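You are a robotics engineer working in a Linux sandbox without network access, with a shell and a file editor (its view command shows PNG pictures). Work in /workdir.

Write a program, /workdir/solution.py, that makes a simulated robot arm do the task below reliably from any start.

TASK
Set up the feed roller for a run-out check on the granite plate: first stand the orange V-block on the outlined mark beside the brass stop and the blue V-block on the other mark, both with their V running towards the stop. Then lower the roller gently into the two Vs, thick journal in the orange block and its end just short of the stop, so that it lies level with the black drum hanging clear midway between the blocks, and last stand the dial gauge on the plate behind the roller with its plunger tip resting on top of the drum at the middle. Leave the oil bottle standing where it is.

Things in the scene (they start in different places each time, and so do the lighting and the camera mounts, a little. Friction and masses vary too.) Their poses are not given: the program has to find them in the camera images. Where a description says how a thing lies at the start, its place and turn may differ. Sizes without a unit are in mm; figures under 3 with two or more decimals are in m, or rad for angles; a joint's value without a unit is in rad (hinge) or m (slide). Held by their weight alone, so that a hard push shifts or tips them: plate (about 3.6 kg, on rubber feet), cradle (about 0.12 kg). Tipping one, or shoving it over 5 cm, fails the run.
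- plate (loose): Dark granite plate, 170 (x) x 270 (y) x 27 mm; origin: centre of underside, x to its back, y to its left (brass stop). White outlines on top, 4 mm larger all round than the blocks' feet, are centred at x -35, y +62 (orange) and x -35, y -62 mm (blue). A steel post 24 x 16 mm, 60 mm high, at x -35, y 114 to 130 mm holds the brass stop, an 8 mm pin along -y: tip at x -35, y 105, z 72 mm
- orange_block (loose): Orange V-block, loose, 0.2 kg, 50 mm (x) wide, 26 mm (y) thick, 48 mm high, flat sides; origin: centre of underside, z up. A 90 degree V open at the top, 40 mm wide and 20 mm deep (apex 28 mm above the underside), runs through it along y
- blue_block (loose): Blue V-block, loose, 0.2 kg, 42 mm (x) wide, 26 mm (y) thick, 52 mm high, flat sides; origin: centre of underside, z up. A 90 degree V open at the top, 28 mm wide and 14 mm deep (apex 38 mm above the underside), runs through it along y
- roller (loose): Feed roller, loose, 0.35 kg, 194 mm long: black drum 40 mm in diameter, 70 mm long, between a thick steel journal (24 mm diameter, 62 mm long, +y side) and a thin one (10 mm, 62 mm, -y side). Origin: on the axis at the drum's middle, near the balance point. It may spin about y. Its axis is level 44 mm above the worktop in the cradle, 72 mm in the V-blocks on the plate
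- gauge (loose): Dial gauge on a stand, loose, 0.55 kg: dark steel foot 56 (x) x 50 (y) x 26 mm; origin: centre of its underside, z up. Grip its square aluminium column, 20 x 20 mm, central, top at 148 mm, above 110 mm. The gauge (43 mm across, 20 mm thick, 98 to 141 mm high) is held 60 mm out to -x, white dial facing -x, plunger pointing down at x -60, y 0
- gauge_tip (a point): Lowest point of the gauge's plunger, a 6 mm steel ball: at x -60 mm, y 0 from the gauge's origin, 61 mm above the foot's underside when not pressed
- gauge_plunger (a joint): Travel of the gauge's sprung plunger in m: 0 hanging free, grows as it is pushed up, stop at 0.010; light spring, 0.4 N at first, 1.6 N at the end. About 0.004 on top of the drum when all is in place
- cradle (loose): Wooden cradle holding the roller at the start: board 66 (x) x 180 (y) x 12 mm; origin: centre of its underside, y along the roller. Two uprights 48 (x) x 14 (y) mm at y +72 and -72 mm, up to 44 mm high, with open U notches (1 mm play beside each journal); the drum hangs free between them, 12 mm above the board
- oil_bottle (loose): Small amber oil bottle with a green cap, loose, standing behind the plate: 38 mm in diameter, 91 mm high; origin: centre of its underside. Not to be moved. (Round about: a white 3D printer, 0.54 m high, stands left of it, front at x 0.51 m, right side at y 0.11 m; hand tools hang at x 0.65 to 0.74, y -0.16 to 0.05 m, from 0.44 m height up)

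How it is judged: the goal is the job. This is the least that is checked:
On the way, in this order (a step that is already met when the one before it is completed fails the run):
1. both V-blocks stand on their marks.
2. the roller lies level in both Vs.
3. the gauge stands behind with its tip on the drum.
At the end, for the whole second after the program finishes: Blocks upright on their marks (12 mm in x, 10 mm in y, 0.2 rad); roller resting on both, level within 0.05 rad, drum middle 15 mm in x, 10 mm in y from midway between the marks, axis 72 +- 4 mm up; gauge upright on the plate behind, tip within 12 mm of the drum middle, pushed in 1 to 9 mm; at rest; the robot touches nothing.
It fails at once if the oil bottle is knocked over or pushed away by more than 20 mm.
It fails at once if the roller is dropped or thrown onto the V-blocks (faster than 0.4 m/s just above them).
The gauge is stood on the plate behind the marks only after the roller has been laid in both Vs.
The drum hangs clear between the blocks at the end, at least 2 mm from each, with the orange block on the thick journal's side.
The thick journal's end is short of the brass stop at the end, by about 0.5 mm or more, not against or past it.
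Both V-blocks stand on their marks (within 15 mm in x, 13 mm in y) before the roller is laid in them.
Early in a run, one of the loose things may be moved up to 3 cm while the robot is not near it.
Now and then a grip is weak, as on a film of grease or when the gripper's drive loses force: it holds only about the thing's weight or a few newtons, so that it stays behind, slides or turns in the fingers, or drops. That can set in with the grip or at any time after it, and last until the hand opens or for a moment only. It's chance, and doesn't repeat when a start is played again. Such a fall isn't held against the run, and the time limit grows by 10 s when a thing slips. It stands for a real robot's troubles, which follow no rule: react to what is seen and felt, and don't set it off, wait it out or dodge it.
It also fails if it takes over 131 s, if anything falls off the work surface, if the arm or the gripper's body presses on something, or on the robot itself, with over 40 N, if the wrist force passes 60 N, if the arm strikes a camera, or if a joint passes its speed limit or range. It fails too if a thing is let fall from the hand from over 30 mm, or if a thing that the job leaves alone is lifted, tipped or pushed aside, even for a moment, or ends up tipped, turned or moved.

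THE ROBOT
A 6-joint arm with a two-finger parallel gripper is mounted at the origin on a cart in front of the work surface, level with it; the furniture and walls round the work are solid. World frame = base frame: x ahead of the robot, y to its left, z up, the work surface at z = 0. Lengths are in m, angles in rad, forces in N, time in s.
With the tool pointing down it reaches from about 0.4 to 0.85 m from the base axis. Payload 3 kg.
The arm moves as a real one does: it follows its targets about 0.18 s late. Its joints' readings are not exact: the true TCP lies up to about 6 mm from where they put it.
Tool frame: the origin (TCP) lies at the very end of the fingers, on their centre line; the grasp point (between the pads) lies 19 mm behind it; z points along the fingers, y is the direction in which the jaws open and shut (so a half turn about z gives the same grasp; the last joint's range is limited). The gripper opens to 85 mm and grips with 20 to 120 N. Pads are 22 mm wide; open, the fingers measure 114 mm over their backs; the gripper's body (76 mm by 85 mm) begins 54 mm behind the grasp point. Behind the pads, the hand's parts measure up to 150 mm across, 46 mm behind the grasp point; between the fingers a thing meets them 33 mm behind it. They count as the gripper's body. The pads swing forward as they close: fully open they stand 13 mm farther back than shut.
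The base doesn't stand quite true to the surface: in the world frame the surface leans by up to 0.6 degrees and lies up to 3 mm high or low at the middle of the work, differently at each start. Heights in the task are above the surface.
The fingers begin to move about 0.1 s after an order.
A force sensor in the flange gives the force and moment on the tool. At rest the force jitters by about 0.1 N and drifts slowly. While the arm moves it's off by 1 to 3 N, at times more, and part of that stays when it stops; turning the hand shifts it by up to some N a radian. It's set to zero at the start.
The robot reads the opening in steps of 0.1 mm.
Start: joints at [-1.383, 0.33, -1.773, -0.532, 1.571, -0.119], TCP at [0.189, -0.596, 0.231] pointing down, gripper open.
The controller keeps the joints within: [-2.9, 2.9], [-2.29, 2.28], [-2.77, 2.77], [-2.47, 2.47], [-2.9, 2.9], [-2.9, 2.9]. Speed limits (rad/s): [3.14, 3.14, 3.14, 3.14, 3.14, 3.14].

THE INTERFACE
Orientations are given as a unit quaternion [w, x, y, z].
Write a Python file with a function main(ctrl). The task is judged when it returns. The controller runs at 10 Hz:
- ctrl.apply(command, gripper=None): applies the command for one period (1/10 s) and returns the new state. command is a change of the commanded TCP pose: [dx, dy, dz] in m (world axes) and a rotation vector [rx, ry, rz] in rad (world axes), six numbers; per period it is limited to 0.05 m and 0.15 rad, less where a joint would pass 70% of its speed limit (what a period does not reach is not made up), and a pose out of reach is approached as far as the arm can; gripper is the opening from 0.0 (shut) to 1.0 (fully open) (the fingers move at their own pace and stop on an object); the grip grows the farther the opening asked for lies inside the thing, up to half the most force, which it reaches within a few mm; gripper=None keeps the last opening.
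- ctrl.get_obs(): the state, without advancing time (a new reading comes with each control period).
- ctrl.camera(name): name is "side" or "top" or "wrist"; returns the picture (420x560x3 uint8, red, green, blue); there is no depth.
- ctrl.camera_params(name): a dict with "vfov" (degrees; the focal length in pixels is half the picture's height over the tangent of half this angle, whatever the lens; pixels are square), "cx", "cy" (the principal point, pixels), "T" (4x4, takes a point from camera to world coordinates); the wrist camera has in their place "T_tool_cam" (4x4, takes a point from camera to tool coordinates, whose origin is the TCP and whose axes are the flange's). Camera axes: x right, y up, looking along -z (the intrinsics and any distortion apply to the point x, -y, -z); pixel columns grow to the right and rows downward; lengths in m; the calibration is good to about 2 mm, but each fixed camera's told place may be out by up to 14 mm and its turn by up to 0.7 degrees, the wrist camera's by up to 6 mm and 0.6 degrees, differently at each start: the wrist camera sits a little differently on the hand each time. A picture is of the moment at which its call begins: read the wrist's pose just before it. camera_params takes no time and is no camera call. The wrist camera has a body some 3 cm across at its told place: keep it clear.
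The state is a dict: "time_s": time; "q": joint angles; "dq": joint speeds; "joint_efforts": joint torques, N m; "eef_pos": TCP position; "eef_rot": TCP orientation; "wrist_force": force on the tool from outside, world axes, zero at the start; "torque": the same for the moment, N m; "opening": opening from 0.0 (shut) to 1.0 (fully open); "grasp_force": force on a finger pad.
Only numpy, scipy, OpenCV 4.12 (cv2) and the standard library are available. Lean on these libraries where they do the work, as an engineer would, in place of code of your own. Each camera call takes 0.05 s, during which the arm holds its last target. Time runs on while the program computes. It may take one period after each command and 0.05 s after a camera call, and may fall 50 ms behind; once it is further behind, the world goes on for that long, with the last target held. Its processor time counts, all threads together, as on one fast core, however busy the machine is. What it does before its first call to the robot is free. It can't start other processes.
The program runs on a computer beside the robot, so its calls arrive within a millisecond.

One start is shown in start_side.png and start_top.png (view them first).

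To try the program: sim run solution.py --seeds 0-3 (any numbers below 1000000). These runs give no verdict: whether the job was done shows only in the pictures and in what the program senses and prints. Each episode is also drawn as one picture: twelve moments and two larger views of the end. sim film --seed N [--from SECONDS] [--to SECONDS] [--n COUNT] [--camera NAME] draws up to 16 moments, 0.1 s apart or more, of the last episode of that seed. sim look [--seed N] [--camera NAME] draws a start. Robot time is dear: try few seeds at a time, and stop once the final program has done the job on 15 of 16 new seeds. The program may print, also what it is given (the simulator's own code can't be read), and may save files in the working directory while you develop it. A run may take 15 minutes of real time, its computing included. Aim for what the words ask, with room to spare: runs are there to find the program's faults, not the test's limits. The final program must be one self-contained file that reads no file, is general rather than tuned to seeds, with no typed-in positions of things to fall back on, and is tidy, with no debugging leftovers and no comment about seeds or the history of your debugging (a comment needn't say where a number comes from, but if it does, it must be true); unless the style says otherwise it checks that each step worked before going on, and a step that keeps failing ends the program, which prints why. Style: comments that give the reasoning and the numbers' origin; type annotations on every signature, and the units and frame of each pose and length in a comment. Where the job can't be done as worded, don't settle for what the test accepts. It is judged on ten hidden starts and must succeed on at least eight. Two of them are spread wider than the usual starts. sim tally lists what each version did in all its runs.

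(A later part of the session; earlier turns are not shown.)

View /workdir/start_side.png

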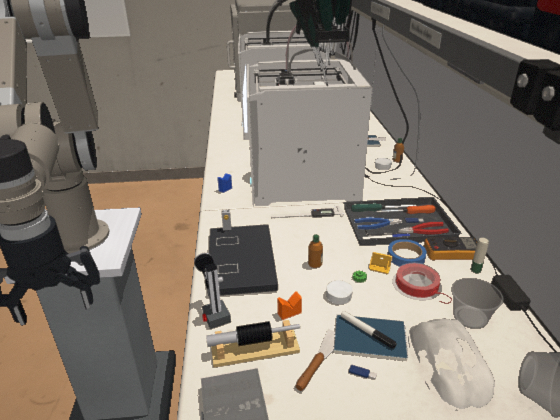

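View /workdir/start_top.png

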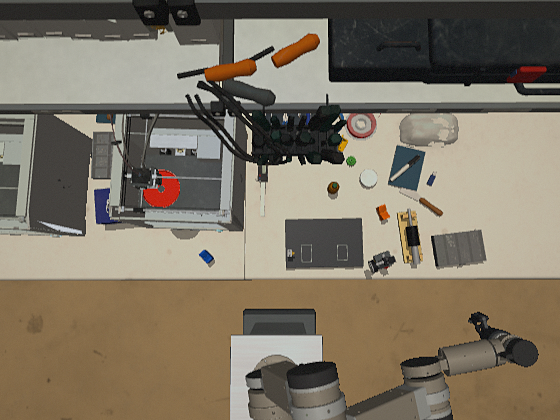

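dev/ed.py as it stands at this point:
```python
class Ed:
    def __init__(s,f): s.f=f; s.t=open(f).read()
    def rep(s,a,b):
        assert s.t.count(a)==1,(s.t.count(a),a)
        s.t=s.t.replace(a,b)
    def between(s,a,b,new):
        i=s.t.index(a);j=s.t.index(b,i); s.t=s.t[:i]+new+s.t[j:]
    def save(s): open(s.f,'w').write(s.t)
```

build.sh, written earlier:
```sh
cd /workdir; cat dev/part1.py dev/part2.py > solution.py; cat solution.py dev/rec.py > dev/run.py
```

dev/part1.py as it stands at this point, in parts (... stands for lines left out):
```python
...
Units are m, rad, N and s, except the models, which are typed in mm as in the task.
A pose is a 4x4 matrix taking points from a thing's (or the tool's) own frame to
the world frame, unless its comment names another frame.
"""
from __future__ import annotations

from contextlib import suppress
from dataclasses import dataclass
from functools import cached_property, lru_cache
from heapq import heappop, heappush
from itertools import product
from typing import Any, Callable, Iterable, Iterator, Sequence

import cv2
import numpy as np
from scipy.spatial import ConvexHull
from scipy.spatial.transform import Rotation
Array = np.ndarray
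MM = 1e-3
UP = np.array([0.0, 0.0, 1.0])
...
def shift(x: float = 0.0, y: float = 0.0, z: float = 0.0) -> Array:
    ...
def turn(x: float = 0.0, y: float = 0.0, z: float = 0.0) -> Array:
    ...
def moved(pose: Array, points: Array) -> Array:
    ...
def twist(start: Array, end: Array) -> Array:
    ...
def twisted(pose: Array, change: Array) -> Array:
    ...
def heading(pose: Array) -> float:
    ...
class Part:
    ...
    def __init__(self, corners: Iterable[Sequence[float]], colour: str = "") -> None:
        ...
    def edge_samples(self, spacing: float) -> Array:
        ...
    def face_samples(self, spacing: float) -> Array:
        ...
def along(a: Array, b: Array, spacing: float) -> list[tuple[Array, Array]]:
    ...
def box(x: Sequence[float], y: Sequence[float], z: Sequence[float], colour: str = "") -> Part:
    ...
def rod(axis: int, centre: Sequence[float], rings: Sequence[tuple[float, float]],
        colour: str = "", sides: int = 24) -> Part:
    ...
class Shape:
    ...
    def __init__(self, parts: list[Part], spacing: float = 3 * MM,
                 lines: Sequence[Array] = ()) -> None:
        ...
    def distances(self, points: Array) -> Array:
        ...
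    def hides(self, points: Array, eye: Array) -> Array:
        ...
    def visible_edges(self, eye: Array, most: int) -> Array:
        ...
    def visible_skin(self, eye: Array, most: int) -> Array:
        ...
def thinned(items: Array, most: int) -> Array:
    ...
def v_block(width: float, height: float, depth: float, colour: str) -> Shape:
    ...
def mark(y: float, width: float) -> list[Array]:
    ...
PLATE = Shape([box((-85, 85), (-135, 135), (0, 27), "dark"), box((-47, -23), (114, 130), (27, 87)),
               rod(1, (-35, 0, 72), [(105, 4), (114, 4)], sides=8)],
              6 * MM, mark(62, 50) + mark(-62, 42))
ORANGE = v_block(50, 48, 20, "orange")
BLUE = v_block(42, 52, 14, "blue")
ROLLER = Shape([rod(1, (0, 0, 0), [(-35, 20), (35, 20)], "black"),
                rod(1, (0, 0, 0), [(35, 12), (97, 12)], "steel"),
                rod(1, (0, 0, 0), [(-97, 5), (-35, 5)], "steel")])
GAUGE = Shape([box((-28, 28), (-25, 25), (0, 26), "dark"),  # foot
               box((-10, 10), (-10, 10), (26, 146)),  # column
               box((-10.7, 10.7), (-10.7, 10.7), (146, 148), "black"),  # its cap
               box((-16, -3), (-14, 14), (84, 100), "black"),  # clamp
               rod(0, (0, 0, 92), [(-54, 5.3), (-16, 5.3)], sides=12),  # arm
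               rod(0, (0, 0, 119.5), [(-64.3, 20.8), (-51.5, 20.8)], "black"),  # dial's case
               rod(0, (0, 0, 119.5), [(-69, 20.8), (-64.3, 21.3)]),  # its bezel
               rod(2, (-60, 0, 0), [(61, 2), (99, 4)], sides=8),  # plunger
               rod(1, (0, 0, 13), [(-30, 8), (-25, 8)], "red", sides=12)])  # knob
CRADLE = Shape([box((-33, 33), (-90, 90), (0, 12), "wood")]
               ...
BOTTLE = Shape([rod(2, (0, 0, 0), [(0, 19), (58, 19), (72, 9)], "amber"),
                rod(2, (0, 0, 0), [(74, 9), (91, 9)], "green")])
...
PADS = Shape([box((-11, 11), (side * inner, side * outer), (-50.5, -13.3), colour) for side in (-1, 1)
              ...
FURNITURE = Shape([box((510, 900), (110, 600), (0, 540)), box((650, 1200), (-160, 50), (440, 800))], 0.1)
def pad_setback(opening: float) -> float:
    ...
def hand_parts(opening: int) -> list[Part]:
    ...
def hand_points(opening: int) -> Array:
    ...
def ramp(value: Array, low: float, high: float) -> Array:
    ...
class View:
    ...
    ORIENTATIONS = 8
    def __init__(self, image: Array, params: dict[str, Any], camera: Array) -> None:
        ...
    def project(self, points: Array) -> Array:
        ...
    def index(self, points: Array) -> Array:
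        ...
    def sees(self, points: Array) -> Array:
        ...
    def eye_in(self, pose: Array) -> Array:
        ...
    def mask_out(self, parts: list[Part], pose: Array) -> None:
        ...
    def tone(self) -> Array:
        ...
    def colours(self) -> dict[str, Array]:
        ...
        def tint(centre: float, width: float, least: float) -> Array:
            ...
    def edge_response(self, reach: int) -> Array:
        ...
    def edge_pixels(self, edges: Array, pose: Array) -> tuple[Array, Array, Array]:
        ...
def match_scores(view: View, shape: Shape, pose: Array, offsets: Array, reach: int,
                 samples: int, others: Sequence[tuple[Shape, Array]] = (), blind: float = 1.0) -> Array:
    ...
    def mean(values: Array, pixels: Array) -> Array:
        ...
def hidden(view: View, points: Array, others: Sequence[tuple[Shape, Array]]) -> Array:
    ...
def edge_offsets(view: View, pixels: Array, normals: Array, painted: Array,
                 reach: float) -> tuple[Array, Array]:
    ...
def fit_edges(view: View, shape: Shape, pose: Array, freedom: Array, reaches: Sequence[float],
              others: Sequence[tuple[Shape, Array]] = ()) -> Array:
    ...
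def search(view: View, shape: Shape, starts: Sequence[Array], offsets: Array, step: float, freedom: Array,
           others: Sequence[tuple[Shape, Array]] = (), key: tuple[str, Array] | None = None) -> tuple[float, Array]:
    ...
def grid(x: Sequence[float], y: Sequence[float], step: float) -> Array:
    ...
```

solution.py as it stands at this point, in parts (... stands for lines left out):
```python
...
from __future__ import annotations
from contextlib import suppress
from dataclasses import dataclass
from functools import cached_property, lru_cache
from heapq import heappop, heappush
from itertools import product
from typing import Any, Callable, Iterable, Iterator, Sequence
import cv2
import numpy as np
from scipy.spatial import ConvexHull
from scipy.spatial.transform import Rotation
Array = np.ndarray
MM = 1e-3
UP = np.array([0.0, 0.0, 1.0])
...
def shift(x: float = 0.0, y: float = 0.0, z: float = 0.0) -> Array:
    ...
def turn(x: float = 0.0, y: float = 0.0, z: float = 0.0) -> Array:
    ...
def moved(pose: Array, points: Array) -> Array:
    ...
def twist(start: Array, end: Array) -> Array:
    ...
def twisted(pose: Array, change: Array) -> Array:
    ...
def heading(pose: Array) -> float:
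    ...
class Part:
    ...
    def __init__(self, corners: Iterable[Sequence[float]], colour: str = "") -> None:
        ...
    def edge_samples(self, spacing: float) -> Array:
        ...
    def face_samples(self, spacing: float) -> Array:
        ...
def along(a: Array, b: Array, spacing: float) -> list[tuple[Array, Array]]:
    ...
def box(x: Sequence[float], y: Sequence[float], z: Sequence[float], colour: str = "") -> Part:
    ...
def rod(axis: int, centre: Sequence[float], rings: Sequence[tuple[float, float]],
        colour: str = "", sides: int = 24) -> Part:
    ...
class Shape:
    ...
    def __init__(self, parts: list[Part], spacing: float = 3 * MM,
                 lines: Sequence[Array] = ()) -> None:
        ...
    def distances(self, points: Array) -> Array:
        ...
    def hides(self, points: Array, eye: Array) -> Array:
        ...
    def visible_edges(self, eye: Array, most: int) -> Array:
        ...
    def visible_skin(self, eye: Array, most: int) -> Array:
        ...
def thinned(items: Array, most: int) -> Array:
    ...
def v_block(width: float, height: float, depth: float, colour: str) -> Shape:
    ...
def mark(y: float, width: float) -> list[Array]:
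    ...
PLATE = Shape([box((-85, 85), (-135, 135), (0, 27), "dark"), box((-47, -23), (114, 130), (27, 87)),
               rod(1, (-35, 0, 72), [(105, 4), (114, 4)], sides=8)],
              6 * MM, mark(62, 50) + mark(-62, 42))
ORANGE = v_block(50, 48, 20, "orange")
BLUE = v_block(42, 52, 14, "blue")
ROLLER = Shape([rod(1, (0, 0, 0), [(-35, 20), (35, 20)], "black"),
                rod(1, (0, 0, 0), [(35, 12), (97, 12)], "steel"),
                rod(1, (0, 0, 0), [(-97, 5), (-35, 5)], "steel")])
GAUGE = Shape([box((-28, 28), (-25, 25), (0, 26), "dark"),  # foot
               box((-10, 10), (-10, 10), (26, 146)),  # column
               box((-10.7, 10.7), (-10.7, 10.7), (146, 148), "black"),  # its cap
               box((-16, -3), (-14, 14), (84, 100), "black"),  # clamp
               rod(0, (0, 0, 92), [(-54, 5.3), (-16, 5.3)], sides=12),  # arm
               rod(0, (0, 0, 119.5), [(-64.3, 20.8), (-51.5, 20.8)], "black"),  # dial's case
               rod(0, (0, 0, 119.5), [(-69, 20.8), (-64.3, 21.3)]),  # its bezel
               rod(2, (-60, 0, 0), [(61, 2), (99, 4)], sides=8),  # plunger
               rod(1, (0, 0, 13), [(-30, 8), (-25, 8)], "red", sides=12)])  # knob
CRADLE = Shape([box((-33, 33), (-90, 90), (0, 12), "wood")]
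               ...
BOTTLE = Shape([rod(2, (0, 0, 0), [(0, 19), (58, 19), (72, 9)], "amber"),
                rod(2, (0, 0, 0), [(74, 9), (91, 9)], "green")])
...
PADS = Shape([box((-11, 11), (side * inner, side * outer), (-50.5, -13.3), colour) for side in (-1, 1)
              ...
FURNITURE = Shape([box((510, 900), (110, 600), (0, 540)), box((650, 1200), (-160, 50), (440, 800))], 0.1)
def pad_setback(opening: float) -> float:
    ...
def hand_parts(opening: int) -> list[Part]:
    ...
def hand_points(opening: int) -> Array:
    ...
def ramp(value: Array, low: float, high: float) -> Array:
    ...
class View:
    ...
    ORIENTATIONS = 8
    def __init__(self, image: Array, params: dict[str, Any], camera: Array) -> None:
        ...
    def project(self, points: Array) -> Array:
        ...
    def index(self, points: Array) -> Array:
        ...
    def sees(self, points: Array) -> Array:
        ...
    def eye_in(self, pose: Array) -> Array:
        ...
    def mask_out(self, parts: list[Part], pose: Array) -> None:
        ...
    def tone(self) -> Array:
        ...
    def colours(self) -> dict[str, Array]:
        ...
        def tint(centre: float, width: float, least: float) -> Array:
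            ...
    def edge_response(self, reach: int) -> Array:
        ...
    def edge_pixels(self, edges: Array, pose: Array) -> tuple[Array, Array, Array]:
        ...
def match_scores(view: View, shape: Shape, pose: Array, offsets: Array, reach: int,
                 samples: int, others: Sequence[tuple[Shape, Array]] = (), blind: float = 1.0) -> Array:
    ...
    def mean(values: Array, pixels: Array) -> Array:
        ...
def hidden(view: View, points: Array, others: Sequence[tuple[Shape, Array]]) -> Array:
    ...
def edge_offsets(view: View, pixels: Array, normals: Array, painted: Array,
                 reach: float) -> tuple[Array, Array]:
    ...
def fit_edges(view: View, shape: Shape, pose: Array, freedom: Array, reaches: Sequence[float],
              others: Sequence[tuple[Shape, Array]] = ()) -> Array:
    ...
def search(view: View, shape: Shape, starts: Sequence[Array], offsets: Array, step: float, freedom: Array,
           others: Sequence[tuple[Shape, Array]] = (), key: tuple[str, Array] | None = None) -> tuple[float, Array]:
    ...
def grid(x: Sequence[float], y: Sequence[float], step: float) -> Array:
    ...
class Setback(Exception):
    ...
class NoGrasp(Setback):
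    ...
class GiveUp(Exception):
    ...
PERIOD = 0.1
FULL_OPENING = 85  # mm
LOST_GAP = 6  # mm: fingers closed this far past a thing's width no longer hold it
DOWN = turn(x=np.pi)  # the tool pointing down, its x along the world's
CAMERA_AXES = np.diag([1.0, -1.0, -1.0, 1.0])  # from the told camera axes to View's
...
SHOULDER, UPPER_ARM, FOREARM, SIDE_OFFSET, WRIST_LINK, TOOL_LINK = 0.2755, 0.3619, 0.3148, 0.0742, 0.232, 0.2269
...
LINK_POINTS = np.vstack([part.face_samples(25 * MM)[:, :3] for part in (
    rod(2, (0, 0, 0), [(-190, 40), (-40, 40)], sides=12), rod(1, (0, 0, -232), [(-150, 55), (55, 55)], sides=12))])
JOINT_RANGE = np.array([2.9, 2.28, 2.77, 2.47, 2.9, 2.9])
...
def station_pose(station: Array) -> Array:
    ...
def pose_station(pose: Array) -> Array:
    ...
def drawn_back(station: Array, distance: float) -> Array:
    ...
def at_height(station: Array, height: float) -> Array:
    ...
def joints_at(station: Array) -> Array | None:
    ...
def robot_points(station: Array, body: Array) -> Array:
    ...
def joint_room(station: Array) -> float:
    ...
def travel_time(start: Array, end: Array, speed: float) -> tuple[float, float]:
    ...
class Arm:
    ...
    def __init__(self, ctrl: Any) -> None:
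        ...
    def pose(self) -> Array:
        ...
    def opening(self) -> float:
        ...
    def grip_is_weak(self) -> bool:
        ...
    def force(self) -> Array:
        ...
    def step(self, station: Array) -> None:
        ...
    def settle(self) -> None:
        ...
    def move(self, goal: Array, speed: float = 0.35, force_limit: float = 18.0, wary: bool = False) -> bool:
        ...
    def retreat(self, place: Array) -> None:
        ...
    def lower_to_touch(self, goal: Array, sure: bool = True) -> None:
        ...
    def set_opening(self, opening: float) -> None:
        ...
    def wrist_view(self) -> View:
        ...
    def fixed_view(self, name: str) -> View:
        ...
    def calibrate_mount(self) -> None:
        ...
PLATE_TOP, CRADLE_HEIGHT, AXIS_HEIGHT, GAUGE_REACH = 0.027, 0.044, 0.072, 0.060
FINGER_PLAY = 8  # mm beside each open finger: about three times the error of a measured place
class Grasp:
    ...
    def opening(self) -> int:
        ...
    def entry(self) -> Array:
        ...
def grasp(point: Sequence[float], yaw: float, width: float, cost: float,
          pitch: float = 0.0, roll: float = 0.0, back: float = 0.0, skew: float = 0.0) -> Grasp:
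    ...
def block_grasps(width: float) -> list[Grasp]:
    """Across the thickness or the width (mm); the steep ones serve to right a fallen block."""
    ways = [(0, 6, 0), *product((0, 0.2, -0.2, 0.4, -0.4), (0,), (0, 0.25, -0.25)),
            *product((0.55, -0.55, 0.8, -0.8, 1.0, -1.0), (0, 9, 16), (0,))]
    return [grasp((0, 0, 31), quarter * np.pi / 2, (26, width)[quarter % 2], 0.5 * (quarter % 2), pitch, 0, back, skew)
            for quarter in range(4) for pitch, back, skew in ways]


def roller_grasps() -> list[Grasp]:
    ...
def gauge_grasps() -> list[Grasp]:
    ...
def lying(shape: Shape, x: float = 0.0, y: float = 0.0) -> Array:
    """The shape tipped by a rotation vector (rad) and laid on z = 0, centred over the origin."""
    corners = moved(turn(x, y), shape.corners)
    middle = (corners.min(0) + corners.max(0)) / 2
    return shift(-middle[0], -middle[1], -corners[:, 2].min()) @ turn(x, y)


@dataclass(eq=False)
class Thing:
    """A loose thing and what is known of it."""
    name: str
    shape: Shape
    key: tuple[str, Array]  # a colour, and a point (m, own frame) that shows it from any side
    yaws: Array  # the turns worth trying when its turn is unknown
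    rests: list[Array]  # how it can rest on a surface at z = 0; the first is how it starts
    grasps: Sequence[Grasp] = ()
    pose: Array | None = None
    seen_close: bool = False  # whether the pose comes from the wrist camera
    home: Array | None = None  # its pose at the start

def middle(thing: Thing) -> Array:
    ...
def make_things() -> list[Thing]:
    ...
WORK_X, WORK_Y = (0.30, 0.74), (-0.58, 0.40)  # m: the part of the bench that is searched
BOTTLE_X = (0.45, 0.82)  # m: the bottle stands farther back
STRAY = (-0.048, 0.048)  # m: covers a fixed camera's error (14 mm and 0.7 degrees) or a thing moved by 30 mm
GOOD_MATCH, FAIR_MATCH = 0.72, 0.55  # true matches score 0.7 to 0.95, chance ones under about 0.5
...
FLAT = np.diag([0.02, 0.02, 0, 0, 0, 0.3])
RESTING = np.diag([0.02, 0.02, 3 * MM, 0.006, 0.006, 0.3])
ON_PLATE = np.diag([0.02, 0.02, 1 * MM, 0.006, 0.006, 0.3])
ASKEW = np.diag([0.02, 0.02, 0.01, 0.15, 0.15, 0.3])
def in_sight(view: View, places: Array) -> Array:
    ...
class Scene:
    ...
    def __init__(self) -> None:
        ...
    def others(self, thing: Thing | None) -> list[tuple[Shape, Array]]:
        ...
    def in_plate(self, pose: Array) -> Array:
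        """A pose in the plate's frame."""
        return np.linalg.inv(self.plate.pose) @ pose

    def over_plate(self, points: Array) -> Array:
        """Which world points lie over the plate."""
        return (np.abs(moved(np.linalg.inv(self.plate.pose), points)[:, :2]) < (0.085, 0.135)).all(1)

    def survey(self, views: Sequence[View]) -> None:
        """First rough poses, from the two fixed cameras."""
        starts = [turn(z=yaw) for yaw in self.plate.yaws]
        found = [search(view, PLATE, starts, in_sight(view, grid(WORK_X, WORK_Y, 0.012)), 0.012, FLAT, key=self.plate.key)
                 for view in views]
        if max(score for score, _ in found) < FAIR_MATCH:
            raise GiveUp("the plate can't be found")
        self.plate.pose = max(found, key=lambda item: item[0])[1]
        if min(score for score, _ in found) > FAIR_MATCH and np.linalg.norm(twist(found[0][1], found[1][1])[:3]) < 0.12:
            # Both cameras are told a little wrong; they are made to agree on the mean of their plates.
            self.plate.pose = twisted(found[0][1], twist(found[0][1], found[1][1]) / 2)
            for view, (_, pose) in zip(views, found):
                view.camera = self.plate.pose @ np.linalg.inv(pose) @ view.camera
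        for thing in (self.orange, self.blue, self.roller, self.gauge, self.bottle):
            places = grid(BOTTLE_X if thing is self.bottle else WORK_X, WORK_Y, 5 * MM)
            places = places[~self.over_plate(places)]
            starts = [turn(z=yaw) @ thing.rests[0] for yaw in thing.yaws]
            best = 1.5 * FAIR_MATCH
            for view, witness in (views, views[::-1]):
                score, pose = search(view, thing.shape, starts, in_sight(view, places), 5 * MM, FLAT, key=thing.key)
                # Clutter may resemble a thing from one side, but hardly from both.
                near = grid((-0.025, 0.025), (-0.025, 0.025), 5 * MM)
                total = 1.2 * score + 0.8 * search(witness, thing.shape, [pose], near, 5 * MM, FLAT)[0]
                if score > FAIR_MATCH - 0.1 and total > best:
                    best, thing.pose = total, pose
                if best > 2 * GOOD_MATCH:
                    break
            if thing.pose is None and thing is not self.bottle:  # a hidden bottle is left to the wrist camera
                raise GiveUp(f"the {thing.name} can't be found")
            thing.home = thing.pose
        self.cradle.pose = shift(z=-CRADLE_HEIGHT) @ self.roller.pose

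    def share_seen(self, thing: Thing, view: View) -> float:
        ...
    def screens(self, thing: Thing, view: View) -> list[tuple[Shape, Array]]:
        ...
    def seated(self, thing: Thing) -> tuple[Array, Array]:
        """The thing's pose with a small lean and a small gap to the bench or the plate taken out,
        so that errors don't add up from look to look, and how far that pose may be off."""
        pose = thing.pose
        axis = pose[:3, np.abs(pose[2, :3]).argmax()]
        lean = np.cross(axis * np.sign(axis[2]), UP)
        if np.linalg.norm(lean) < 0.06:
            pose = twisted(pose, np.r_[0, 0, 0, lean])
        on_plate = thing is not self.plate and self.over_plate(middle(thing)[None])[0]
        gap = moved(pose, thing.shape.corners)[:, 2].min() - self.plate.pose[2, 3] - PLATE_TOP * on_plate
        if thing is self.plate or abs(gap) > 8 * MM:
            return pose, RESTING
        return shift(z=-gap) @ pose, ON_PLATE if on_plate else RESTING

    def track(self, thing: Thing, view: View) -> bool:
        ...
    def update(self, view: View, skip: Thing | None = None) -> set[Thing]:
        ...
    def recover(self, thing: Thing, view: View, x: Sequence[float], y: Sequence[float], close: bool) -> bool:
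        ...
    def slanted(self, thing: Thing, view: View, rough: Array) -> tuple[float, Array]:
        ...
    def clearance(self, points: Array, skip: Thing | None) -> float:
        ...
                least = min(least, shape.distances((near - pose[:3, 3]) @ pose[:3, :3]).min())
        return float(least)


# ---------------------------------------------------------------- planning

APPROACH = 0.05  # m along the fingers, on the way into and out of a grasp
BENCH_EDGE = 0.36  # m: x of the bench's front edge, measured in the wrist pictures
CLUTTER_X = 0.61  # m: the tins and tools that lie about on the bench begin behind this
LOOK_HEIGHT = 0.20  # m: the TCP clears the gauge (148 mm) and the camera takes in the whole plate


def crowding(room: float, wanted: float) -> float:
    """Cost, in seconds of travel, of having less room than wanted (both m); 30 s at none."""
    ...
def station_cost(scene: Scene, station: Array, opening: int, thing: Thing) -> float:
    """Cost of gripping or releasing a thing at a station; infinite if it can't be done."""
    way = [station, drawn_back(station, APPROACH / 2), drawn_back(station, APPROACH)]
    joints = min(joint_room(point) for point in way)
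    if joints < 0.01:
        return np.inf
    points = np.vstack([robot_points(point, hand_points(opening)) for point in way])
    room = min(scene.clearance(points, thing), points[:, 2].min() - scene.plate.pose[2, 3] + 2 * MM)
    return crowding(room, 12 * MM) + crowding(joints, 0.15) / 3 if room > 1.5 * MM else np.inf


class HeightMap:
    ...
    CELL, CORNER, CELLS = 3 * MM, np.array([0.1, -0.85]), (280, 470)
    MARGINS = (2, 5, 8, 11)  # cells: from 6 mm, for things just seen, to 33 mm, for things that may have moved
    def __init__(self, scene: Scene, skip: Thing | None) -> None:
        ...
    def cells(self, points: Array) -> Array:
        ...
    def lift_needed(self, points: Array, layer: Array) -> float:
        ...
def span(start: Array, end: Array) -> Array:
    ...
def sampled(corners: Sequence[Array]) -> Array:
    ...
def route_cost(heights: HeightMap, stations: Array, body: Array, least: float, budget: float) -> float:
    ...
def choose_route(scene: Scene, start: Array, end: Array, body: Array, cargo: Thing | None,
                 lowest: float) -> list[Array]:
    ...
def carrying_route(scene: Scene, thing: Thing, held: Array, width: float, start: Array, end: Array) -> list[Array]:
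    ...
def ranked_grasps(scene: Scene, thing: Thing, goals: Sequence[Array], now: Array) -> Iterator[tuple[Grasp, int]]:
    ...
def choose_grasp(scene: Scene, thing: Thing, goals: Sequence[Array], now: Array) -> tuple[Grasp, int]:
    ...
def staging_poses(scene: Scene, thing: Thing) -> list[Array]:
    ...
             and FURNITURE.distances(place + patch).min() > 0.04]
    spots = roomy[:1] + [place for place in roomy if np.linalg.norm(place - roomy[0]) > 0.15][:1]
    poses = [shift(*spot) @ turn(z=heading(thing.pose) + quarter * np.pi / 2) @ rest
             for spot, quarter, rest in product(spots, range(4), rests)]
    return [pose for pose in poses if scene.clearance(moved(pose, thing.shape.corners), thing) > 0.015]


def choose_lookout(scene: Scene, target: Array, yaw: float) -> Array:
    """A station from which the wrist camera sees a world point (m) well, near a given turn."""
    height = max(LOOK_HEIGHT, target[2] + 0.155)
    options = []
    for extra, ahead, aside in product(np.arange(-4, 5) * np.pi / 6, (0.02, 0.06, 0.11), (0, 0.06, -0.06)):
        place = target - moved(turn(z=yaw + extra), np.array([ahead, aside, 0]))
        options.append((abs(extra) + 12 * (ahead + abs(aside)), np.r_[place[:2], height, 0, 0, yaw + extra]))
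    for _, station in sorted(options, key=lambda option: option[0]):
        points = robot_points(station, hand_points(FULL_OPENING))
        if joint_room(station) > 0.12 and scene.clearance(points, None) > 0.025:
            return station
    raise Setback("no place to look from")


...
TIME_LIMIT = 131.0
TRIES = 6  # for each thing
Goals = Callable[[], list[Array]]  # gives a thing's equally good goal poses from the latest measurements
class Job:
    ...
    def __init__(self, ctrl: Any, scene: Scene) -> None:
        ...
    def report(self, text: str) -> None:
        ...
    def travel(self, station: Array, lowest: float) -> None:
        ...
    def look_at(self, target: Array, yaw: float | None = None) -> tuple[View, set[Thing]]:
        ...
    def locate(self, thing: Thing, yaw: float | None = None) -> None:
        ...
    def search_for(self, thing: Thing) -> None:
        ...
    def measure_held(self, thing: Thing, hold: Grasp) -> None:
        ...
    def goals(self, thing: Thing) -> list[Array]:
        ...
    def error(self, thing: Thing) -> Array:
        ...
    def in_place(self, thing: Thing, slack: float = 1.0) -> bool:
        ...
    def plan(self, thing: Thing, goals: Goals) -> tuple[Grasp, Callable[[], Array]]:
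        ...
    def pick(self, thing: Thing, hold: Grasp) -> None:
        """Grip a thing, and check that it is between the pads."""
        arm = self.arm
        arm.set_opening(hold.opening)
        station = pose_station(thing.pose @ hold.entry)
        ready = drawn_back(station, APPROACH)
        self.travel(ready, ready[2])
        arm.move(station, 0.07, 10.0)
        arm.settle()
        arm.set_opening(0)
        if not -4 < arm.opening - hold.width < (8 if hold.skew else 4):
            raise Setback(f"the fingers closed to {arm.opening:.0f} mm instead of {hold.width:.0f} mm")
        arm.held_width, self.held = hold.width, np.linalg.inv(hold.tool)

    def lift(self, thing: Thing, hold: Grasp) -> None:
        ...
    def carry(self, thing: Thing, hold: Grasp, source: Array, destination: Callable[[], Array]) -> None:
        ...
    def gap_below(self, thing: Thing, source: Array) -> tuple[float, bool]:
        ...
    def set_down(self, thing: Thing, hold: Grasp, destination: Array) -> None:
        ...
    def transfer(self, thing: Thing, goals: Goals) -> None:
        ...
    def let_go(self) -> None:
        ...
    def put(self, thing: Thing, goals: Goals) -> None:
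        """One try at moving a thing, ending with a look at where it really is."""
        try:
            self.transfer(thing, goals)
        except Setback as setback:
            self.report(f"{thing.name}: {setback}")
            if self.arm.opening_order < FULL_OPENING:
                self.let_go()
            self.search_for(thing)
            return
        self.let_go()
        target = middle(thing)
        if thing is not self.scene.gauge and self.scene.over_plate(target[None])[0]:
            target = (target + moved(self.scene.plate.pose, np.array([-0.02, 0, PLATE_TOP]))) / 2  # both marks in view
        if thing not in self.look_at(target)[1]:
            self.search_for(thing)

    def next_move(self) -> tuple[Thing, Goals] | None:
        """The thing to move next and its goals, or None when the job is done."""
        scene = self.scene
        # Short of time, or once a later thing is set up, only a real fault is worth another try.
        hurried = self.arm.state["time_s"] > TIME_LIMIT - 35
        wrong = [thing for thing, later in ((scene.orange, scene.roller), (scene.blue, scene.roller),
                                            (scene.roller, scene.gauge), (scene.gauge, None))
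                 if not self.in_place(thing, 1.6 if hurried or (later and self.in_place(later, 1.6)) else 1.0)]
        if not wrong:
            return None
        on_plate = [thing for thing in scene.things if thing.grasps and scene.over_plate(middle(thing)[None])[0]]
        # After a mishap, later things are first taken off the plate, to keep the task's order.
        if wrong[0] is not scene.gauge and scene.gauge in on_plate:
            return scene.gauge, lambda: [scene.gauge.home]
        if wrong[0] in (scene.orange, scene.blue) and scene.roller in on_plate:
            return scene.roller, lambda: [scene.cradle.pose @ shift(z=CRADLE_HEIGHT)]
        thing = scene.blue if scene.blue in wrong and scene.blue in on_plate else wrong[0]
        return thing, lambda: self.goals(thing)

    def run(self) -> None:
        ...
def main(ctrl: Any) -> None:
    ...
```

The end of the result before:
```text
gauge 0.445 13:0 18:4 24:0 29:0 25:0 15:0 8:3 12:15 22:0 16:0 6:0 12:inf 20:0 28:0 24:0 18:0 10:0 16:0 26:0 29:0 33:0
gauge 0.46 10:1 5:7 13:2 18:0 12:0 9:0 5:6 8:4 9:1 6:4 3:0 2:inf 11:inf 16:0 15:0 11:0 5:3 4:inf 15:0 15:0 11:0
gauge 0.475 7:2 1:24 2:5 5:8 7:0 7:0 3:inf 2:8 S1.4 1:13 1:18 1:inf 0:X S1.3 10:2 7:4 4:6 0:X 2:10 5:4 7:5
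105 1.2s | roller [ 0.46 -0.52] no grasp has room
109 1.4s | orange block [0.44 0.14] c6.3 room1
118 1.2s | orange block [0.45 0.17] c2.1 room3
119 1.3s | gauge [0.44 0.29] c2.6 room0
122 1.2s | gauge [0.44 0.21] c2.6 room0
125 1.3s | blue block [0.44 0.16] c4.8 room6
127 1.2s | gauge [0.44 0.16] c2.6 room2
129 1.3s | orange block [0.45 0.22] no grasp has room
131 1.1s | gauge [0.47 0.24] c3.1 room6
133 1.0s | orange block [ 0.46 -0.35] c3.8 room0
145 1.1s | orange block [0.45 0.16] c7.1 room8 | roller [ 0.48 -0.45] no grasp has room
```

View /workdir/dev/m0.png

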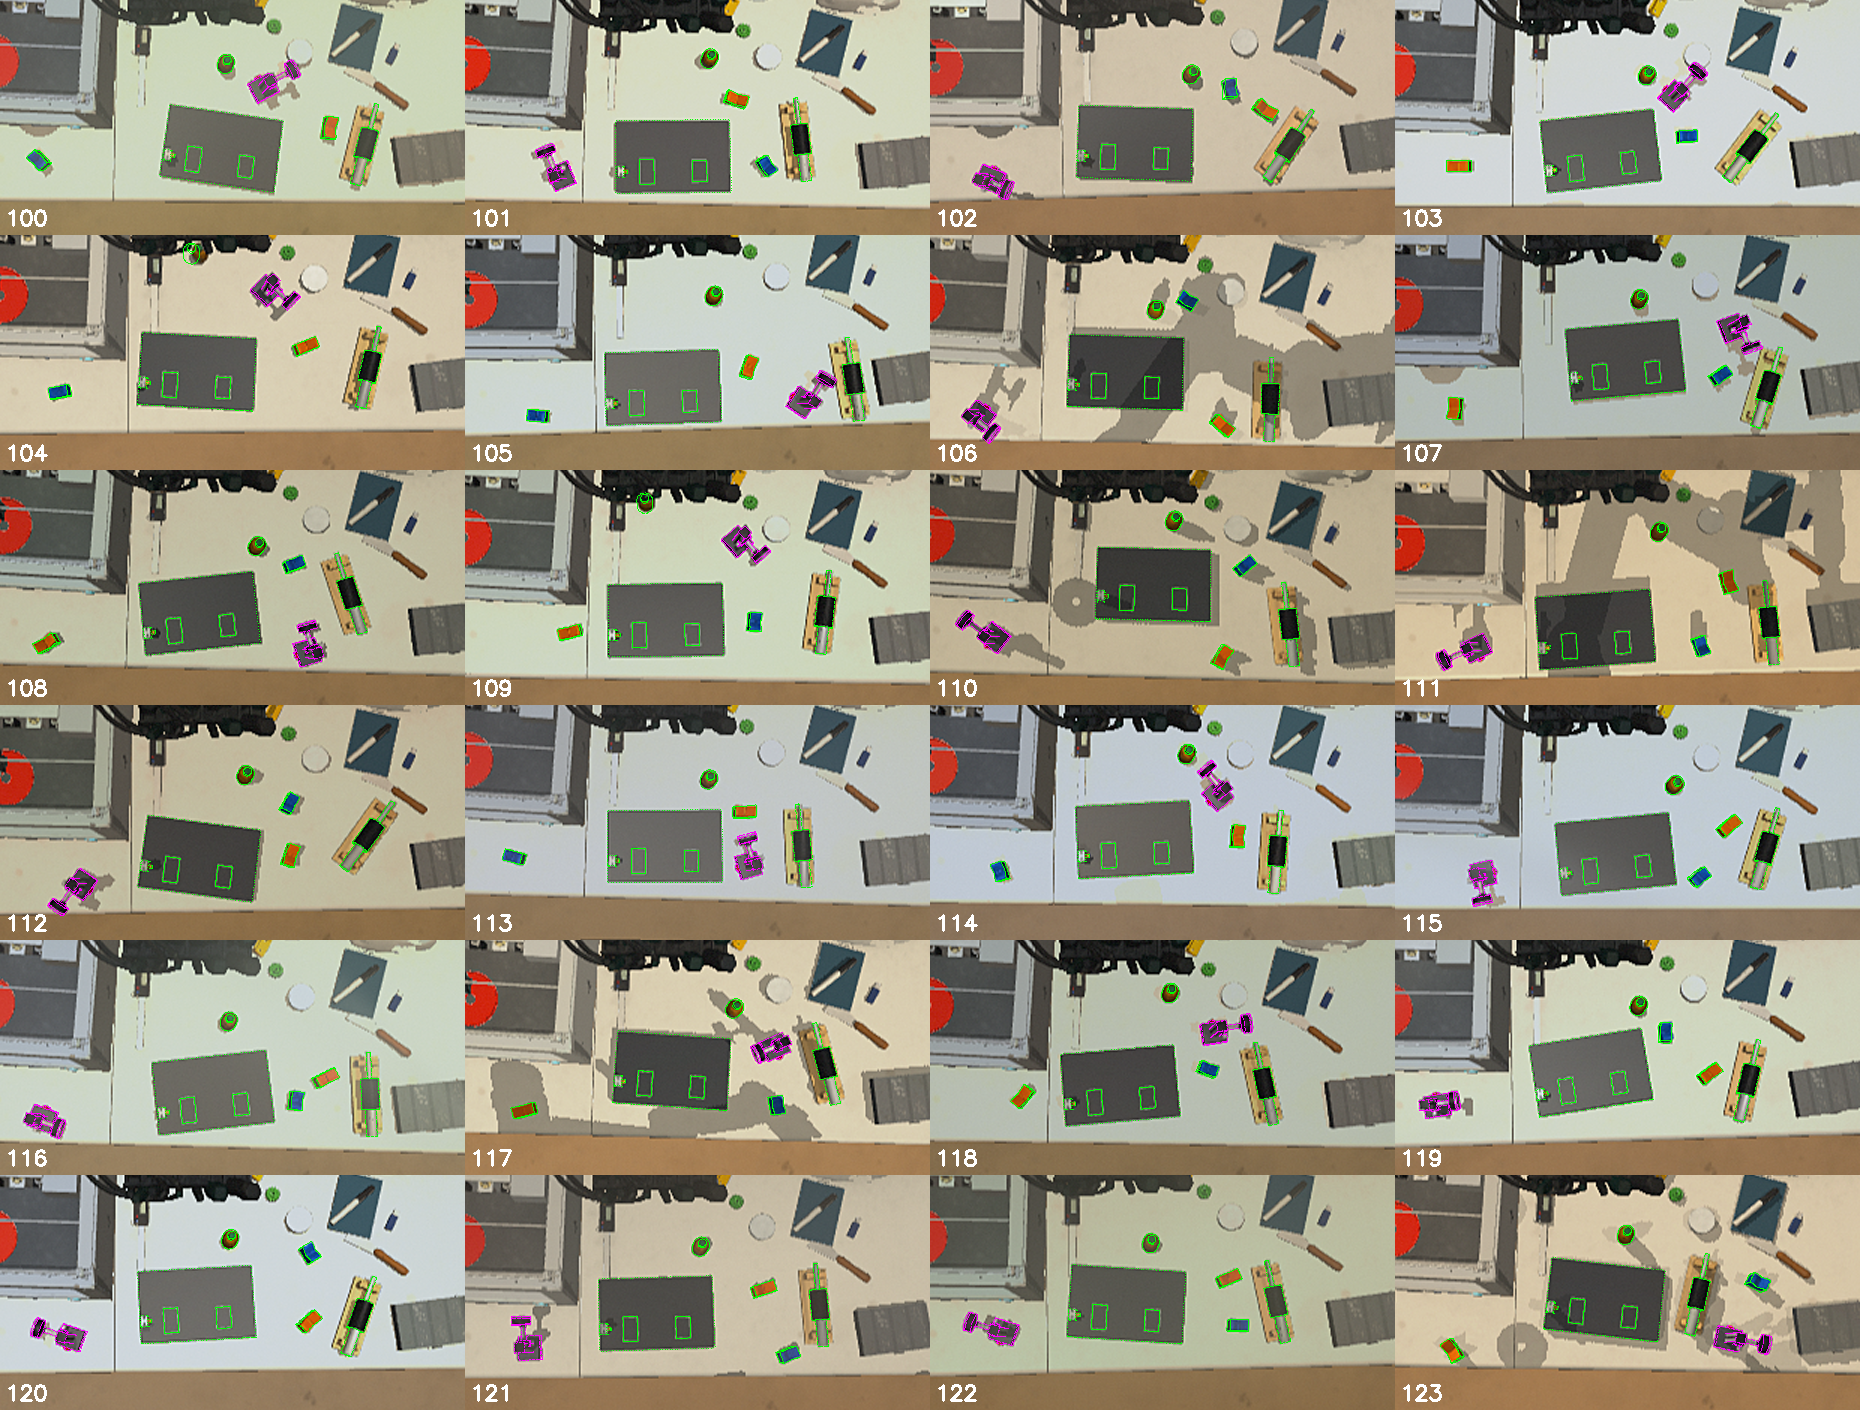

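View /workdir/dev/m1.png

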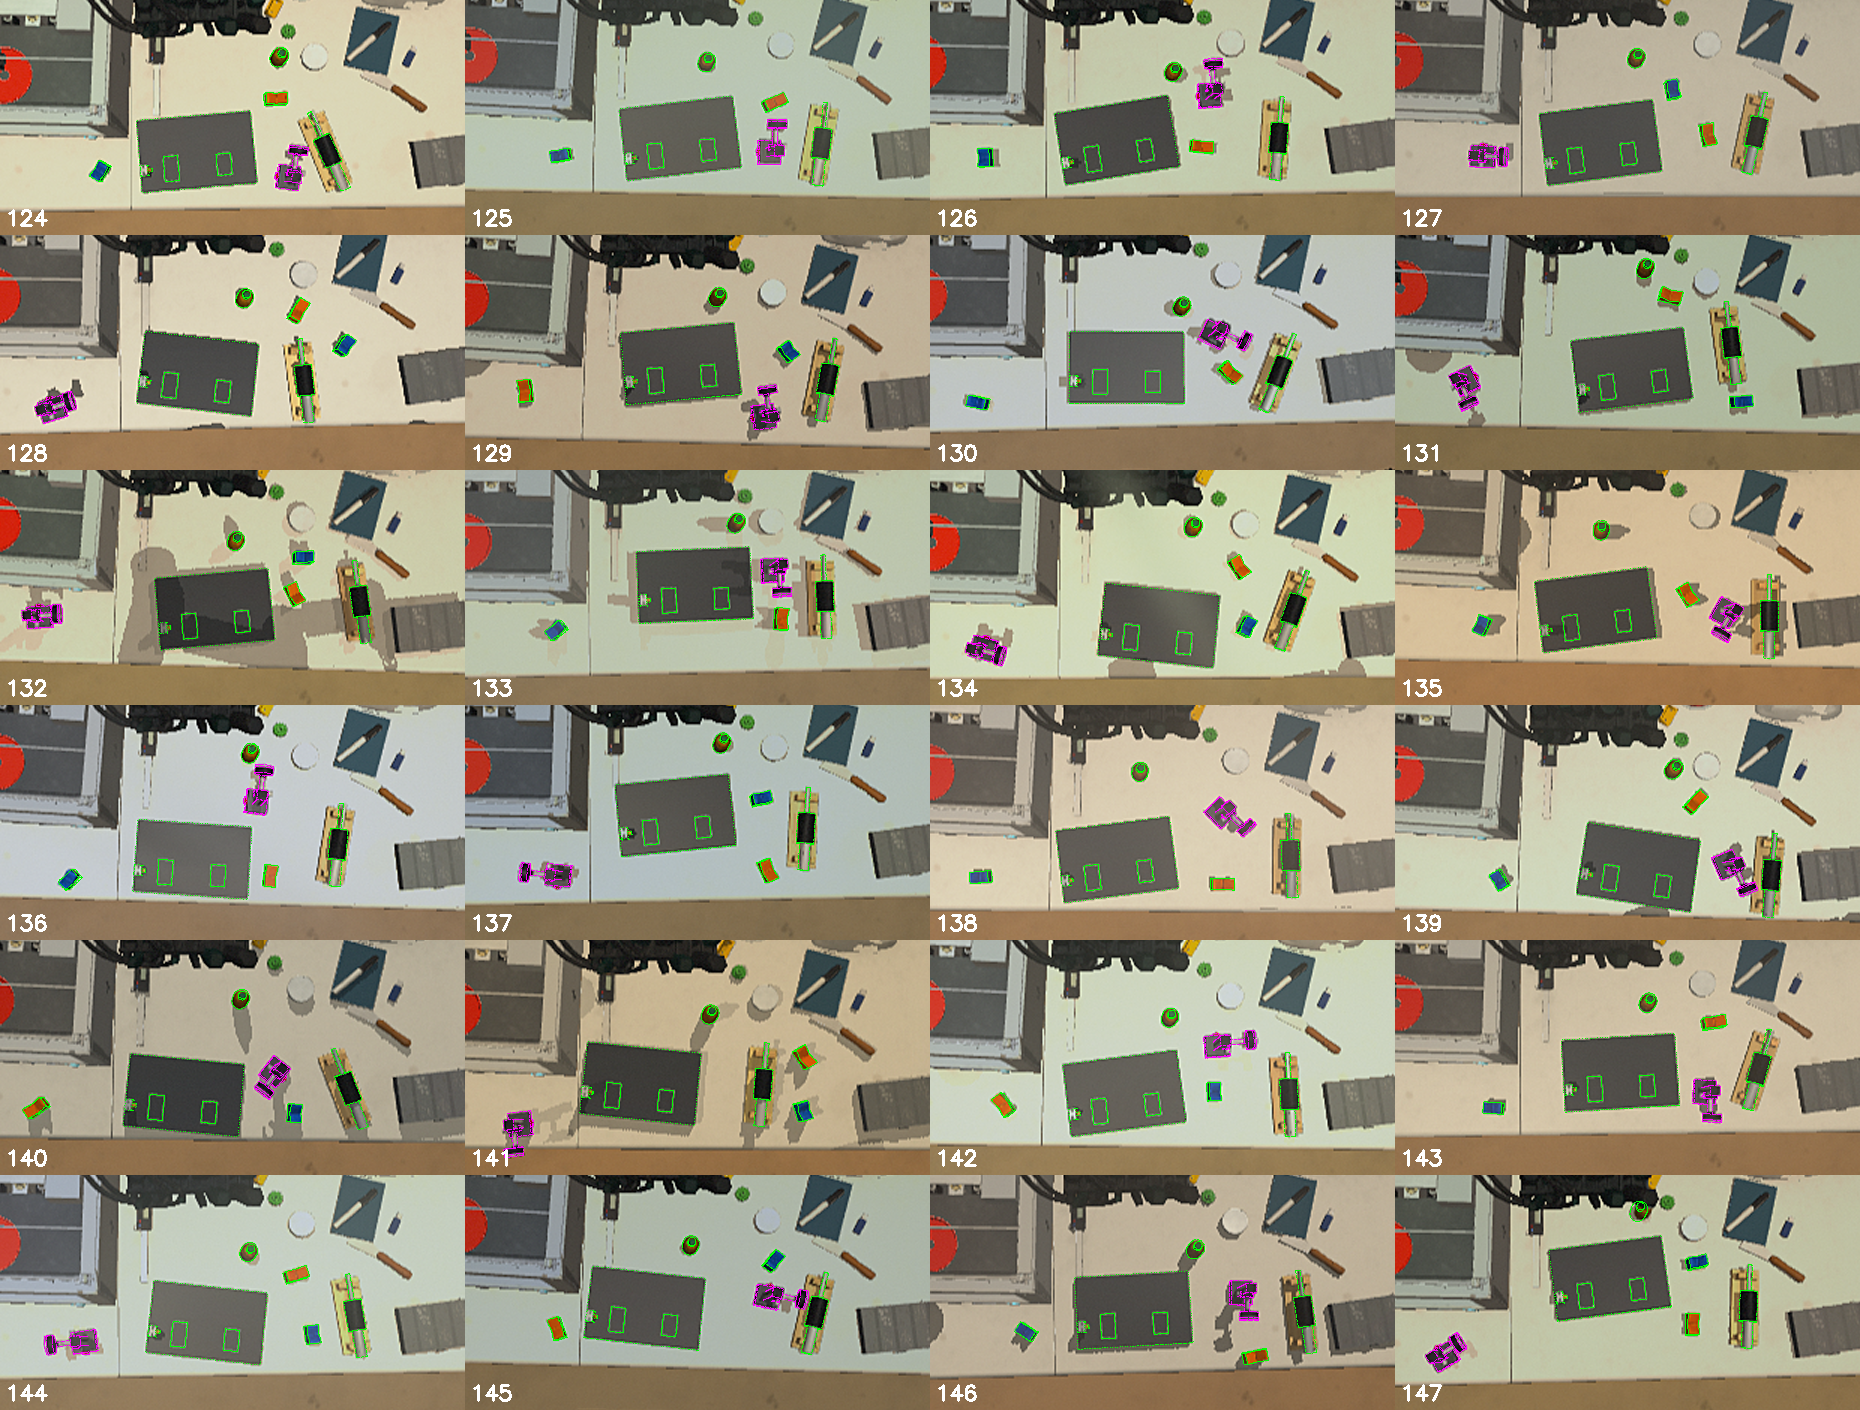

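```bash
cd /workdir; python3 - <<'E'
import sys;sys.path.insert(0,'dev')
from ed import Ed
e=Ed('dev/part2.py')
e.rep('''    ways = [(0, 6, 0), *product((0, 0.2, -0.2, 0.4, -0.4), (0,), (0, 0.25, -0.25)),''','''    ways = [*product((0, 0.2, -0.2, 0.4, -0.4), (0, 7), (0, 0.25, -0.25)),''')
e.rep('def choose_lookout','''def tightness(scene: Scene, thing: Thing, goals: Sequence[Array], now: Array) -> float:
    """Cost of the squeeze in gripping a thing with its best grasp; infinite if it has none."""
    best = next(ranked_grasps(scene, thing, goals, now), None)
    return station_cost(scene, pose_station(thing.pose @ best[0].entry), best[0].opening, thing) if best else np.inf


def find_blocker(scene: Scene, thing: Thing, goals: Sequence[Array], now: Array) -> Thing | None:
    """A neighbour on the bench that alone leaves the hand too little room to grip a thing."""
    tight = crowding(6 * MM, GRIP_ROOM)
    neighbours = [other for other in (scene.gauge, scene.orange, scene.blue)
                  if other is not thing and not scene.on_plate(other)
                  and np.linalg.norm((middle(other) - middle(thing))[:2]) < 0.2]
    if neighbours and tightness(scene, thing, goals, now) > tight:
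        for other in neighbours:
            pose, other.pose = other.pose, None
            freed = tightness(scene, thing, goals, now) <= tight
            other.pose = pose
            if freed:
                return other
    return None


def poses_aside(scene: Scene, blocker: Thing, thing: Thing) -> list[Array]:
    """Poses for a blocker, turned or shifted as little as will do, that leave the hand room at a thing."""
    changes = [np.r_[offset, 0, 0, yaw] for offset in grid((-0.09, 0.09), (-0.09, 0.09), 0.03)
               for yaw in np.arange(-3, 5) * np.pi / 4]
    outline, poses = thinned(blocker.shape.edges, 150)[:, :3], []
    for change in sorted(changes, key=lambda change: span(np.zeros(6), change)):
        pose = twisted(blocker.pose, change)
        points = moved(pose, outline)
        tall = points[points[:, 2] > 0.04]
        if (BENCH_EDGE + 0.04 < pose[0, 3] < CLUTTER_X - 0.03 and scene.clearance(points, blocker) > 0.012
                and np.linalg.norm((tall - middle(thing))[:, :2], axis=1).min() > 0.10):  # the hand takes 75 mm
            poses.append(pose)
        if len(poses) == 4:
            break
    return poses or staging_poses(scene, blocker)


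def choose_lookout''')
e.rep('crowding(room, 12 * MM) + crowding(joints','crowding(room, GRIP_ROOM) + crowding(joints')
e.rep('BENCH_EDGE = 0.36','GRIP_ROOM = 12 * MM  # wanted round the hand there: about four times the error of a measured place\nBENCH_EDGE = 0.36')
e.rep('''    def survey(''','''    def on_plate(self, thing: Thing) -> bool:
        """Whether a thing's middle is over the plate."""
        return thing is not self.plate and bool(self.over_plate(middle(thing)[None])[0])

    def survey(''')
e.rep('on_plate = thing is not self.plate and self.over_plate(middle(thing)[None])[0]','on_plate = self.on_plate(thing)')
e.rep('self.scene.over_plate(target[None])[0]:','self.scene.on_plate(thing):')
e.rep('''        on_plate = [thing for thing in scene.things if thing.grasps and scene.over_plate(middle(thing)[None])[0]]
''','')
e.rep('scene.gauge in on_plate','scene.on_plate(scene.gauge)');e.rep('scene.roller in on_plate','scene.on_plate(scene.roller)');e.rep('scene.blue in on_plate','scene.on_plate(scene.blue)')
e.between('    def plan(','    def pick(','''    def size_up(self, thing: Thing, goals: Goals) -> None:
        """Measure a thing with the hand turned as for its likely grasp, which cancels most of the camera's error."""
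        likely = next(ranked_grasps(self.scene, thing, goals(), self.arm.station), None)
        self.locate(thing, pose_station(thing.pose @ likely[0].entry)[5] if likely else None)

    def plan(self, thing: Thing, goals: Goals) -> tuple[Grasp, Callable[[], Array]]:
        """A grasp for a thing, and a function that gives the pose to take it to."""
        try:
            hold, index = choose_grasp(self.scene, thing, goals(), self.arm.station)
            return hold, lambda: goals()[index]
        except NoGrasp:
            if thing is self.scene.roller:  # it could roll away on the bench
                raise
        self.report(f"{thing.name}: no single grasp will do, so it is put down on the way")
        stages = staging_poses(self.scene, thing)
        hold, index = choose_grasp(self.scene, thing, stages, self.arm.station)
        return hold, lambda: stages[index]

''')
e.rep('''        arm.move(station, 0.07, 10.0)
''','''        try:
            arm.move(station, 0.07, 10.0)
        except Setback:  # something unseen is in the way: next time, close the jaws in another direction
            thing.grasps = [replace(other, cost=other.cost + 8) if abs(other.tool[:3, 1] @ hold.tool[:3, 1]) > 0.99
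                            else other for other in thing.grasps]
            raise
''')
e.between('    def run(','def main','''    def attempt(self, thing: Thing, goals: Goals) -> None:
        """One try at a thing, or at a neighbour that has to make way for it first."""
        self.size_up(thing, goals)
        if blocker := find_blocker(self.scene, thing, goals(), self.arm.station):
            self.report(f"the {blocker.name} has to make way for the {thing.name}")
            aside = poses_aside(self.scene, blocker, thing)
            self.size_up(blocker, lambda: aside)
            self.put(blocker, lambda: aside)
            return
        self.put(thing, goals)
        x, y, z, lean, skew = self.error(thing)
        self.report(f"{thing.name} is off its place by x {x / MM:.1f}, y {y / MM:.1f}, z {z / MM:.1f} mm, "
                    f"lean {lean:.3f}, turn {skew:.3f} rad")

    def find_things(self) -> None:
        """Calibrate the wrist camera, find everything roughly and the plate exactly."""
        arm, scene = self.arm, self.scene
        arm.calibrate_mount()
        scene.survey([arm.fixed_view("top"), arm.fixed_view("side")])
        rough = scene.plate.pose
        with suppress(Setback):  # the roller lies on the way, but is measured again before it is gripped
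            self.look_at(middle(scene.roller))
        self.locate(scene.plate, 0.0)
        # What the fixed cameras got wrong about the plate, they got wrong about the rest too.
        for thing in scene.things:
            if thing.pose is not None and not thing.seen_close:
                thing.pose = shift(*(scene.plate.pose - rough)[:3, 3]) @ thing.pose

    def run(self) -> None:
        """Find the things, then move whichever is next until all are in place."""
        self.find_things()
        tries = dict.fromkeys(self.scene.things, 0)
        while move := self.next_move():
            thing, goals = move
            tries[thing] += 1
            if tries[thing] > TRIES:
                raise GiveUp(f"the {thing.name} is not in place after {TRIES} tries")
            try:
                self.attempt(thing, goals)
            except Setback as setback:
                self.report(f"{thing.name}: {setback}")
        self.report("done: blocks, roller and gauge are in place")


''')
e.rep('''            return scene.gauge, lambda: [scene.gauge.home]''','''            aside = staging_poses(scene, scene.gauge)
            return scene.gauge, lambda: aside''')
e.rep("            thing.home = thing.pose\n","")
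e.rep("    home: Array | None = None  # its pose at the start\n","")
e.save()
e=Ed('dev/part1.py'); e.rep('import dataclass','import dataclass, replace'); e.save()
E
sh dev/build.sh; sim run dev/run.py --seeds 105,145,129,133
```

```text
seed 105: ran (84.08 s, 5.47 s of it while the program computed)
  peaks (forces smoothed over 0.04 s; joint_speed as a share of its limit): {'wrist_N': 15.1, 'joint_speed': 0.5}
  printed:
     20.0 s  orange block is off its place by x 0.4, y 1.9, z 1.1 mm, lean 0.005, turn 0.008 rad
     37.3 s  blue block is off its place by x 2.7, y -0.6, z 0.5 mm, lean 0.002, turn 0.014 rad
     39.8 s  the gauge has to make way for the roller
     66.8 s  roller is off its place by x 0.1, y -0.6, z 0.6 mm, lean 0.004, turn 0.001 rad
     82.6 s  gauge is off its place by x 0.5, y 0.3, z 0.0 mm, lean 0.003, turn -0.002 rad
     82.6 s  done: blocks, roller and gauge are in place
    tag 4d6e2
seed 145: ran (85.49 s, 5.49 s of it while the program computed)
  peaks (forces smoothed over 0.04 s; joint_speed as a share of its limit): {'wrist_N': 14.59, 'joint_speed': 0.5}
  printed:
     22.3 s  orange block is off its place by x -1.5, y -3.0, z 0.2 mm, lean 0.005, turn 0.007 rad
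     37.9 s  blue block is off its place by x 2.7, y 1.5, z 0.9 mm, lean 0.003, turn 0.028 rad
     40.0 s  the gauge has to make way for the roller
     68.3 s  roller is off its place by x 1.9, y -0.6, z 0.4 mm, lean 0.004, turn 0.002 rad
     84.0 s  gauge is off its place by x 1.5, y 0.9, z -0.2 mm, lean 0.005, turn -0.002 rad
     84.0 s  done: blocks, roller and gauge are in place
    tag 09ee0
seed 129: ran (85.49 s, 6.44 s of it while the program computed)
  peaks (forces smoothed over 0.04 s; joint_speed as a share of its limit): {'wrist_N': 15.6, 'joint_speed': 0.43}
  printed:
     25.2 s  orange block is off its place by x -0.6, y 3.5, z -0.9 mm, lean 0.001, turn 0.002 rad
     39.2 s  blue block is off its place by x -1.7, y -0.8, z -1.6 mm, lean 0.002, turn 0.030 rad
     52.0 s  orange block is off its place by x 0.4, y -0.2, z 0.3 mm, lean 0.002, turn 0.013 rad
     67.4 s  roller is off its place by x 0.0, y -0.8, z -0.9 mm, lean 0.003, turn 0.003 rad
     84.0 s  gauge is off its place by x 0.7, y -2.7, z -0.1 mm, lean 0.004, turn -0.001 rad
     84.0 s  done: blocks, roller and gauge are in place
    tag f99a5
seed 133: ran (75.93 s, 8.08 s of it while the program computed)
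  peaks (forces smoothed over 0.04 s; joint_speed as a share of its limit): {'wrist_N': 28.99, 'joint_speed': 0.52}
  printed:
     23.7 s  orange block is off its place by x 1.7, y -1.6, z 0.4 mm, lean 0.002, turn 0.001 rad
     42.4 s  blue block is off its place by x 0.8, y 1.4, z 0.0 mm, lean 0.003, turn 0.028 rad
     58.1 s  roller is off its place by x 0.1, y -1.7, z 0.7 mm, lean 0.005, turn 0.004 rad
     74.4 s  gauge is off its place by x 0.2, y -1.8, z -0.2 mm, lean 0.008, turn -0.002 rad
     74.4 s  done: blocks, roller and gauge are in place
    tag 0f4fd
seed 105 drawn, picture: /workdir/pics/film_35_105.png
seed 129 drawn, picture: /workdir/pics/film_35_129.png
seed 133 drawn, picture: /workdir/pics/film_35_133.png
seed 145 drawn, picture: /workdir/pics/film_35_145.png
4 run
```

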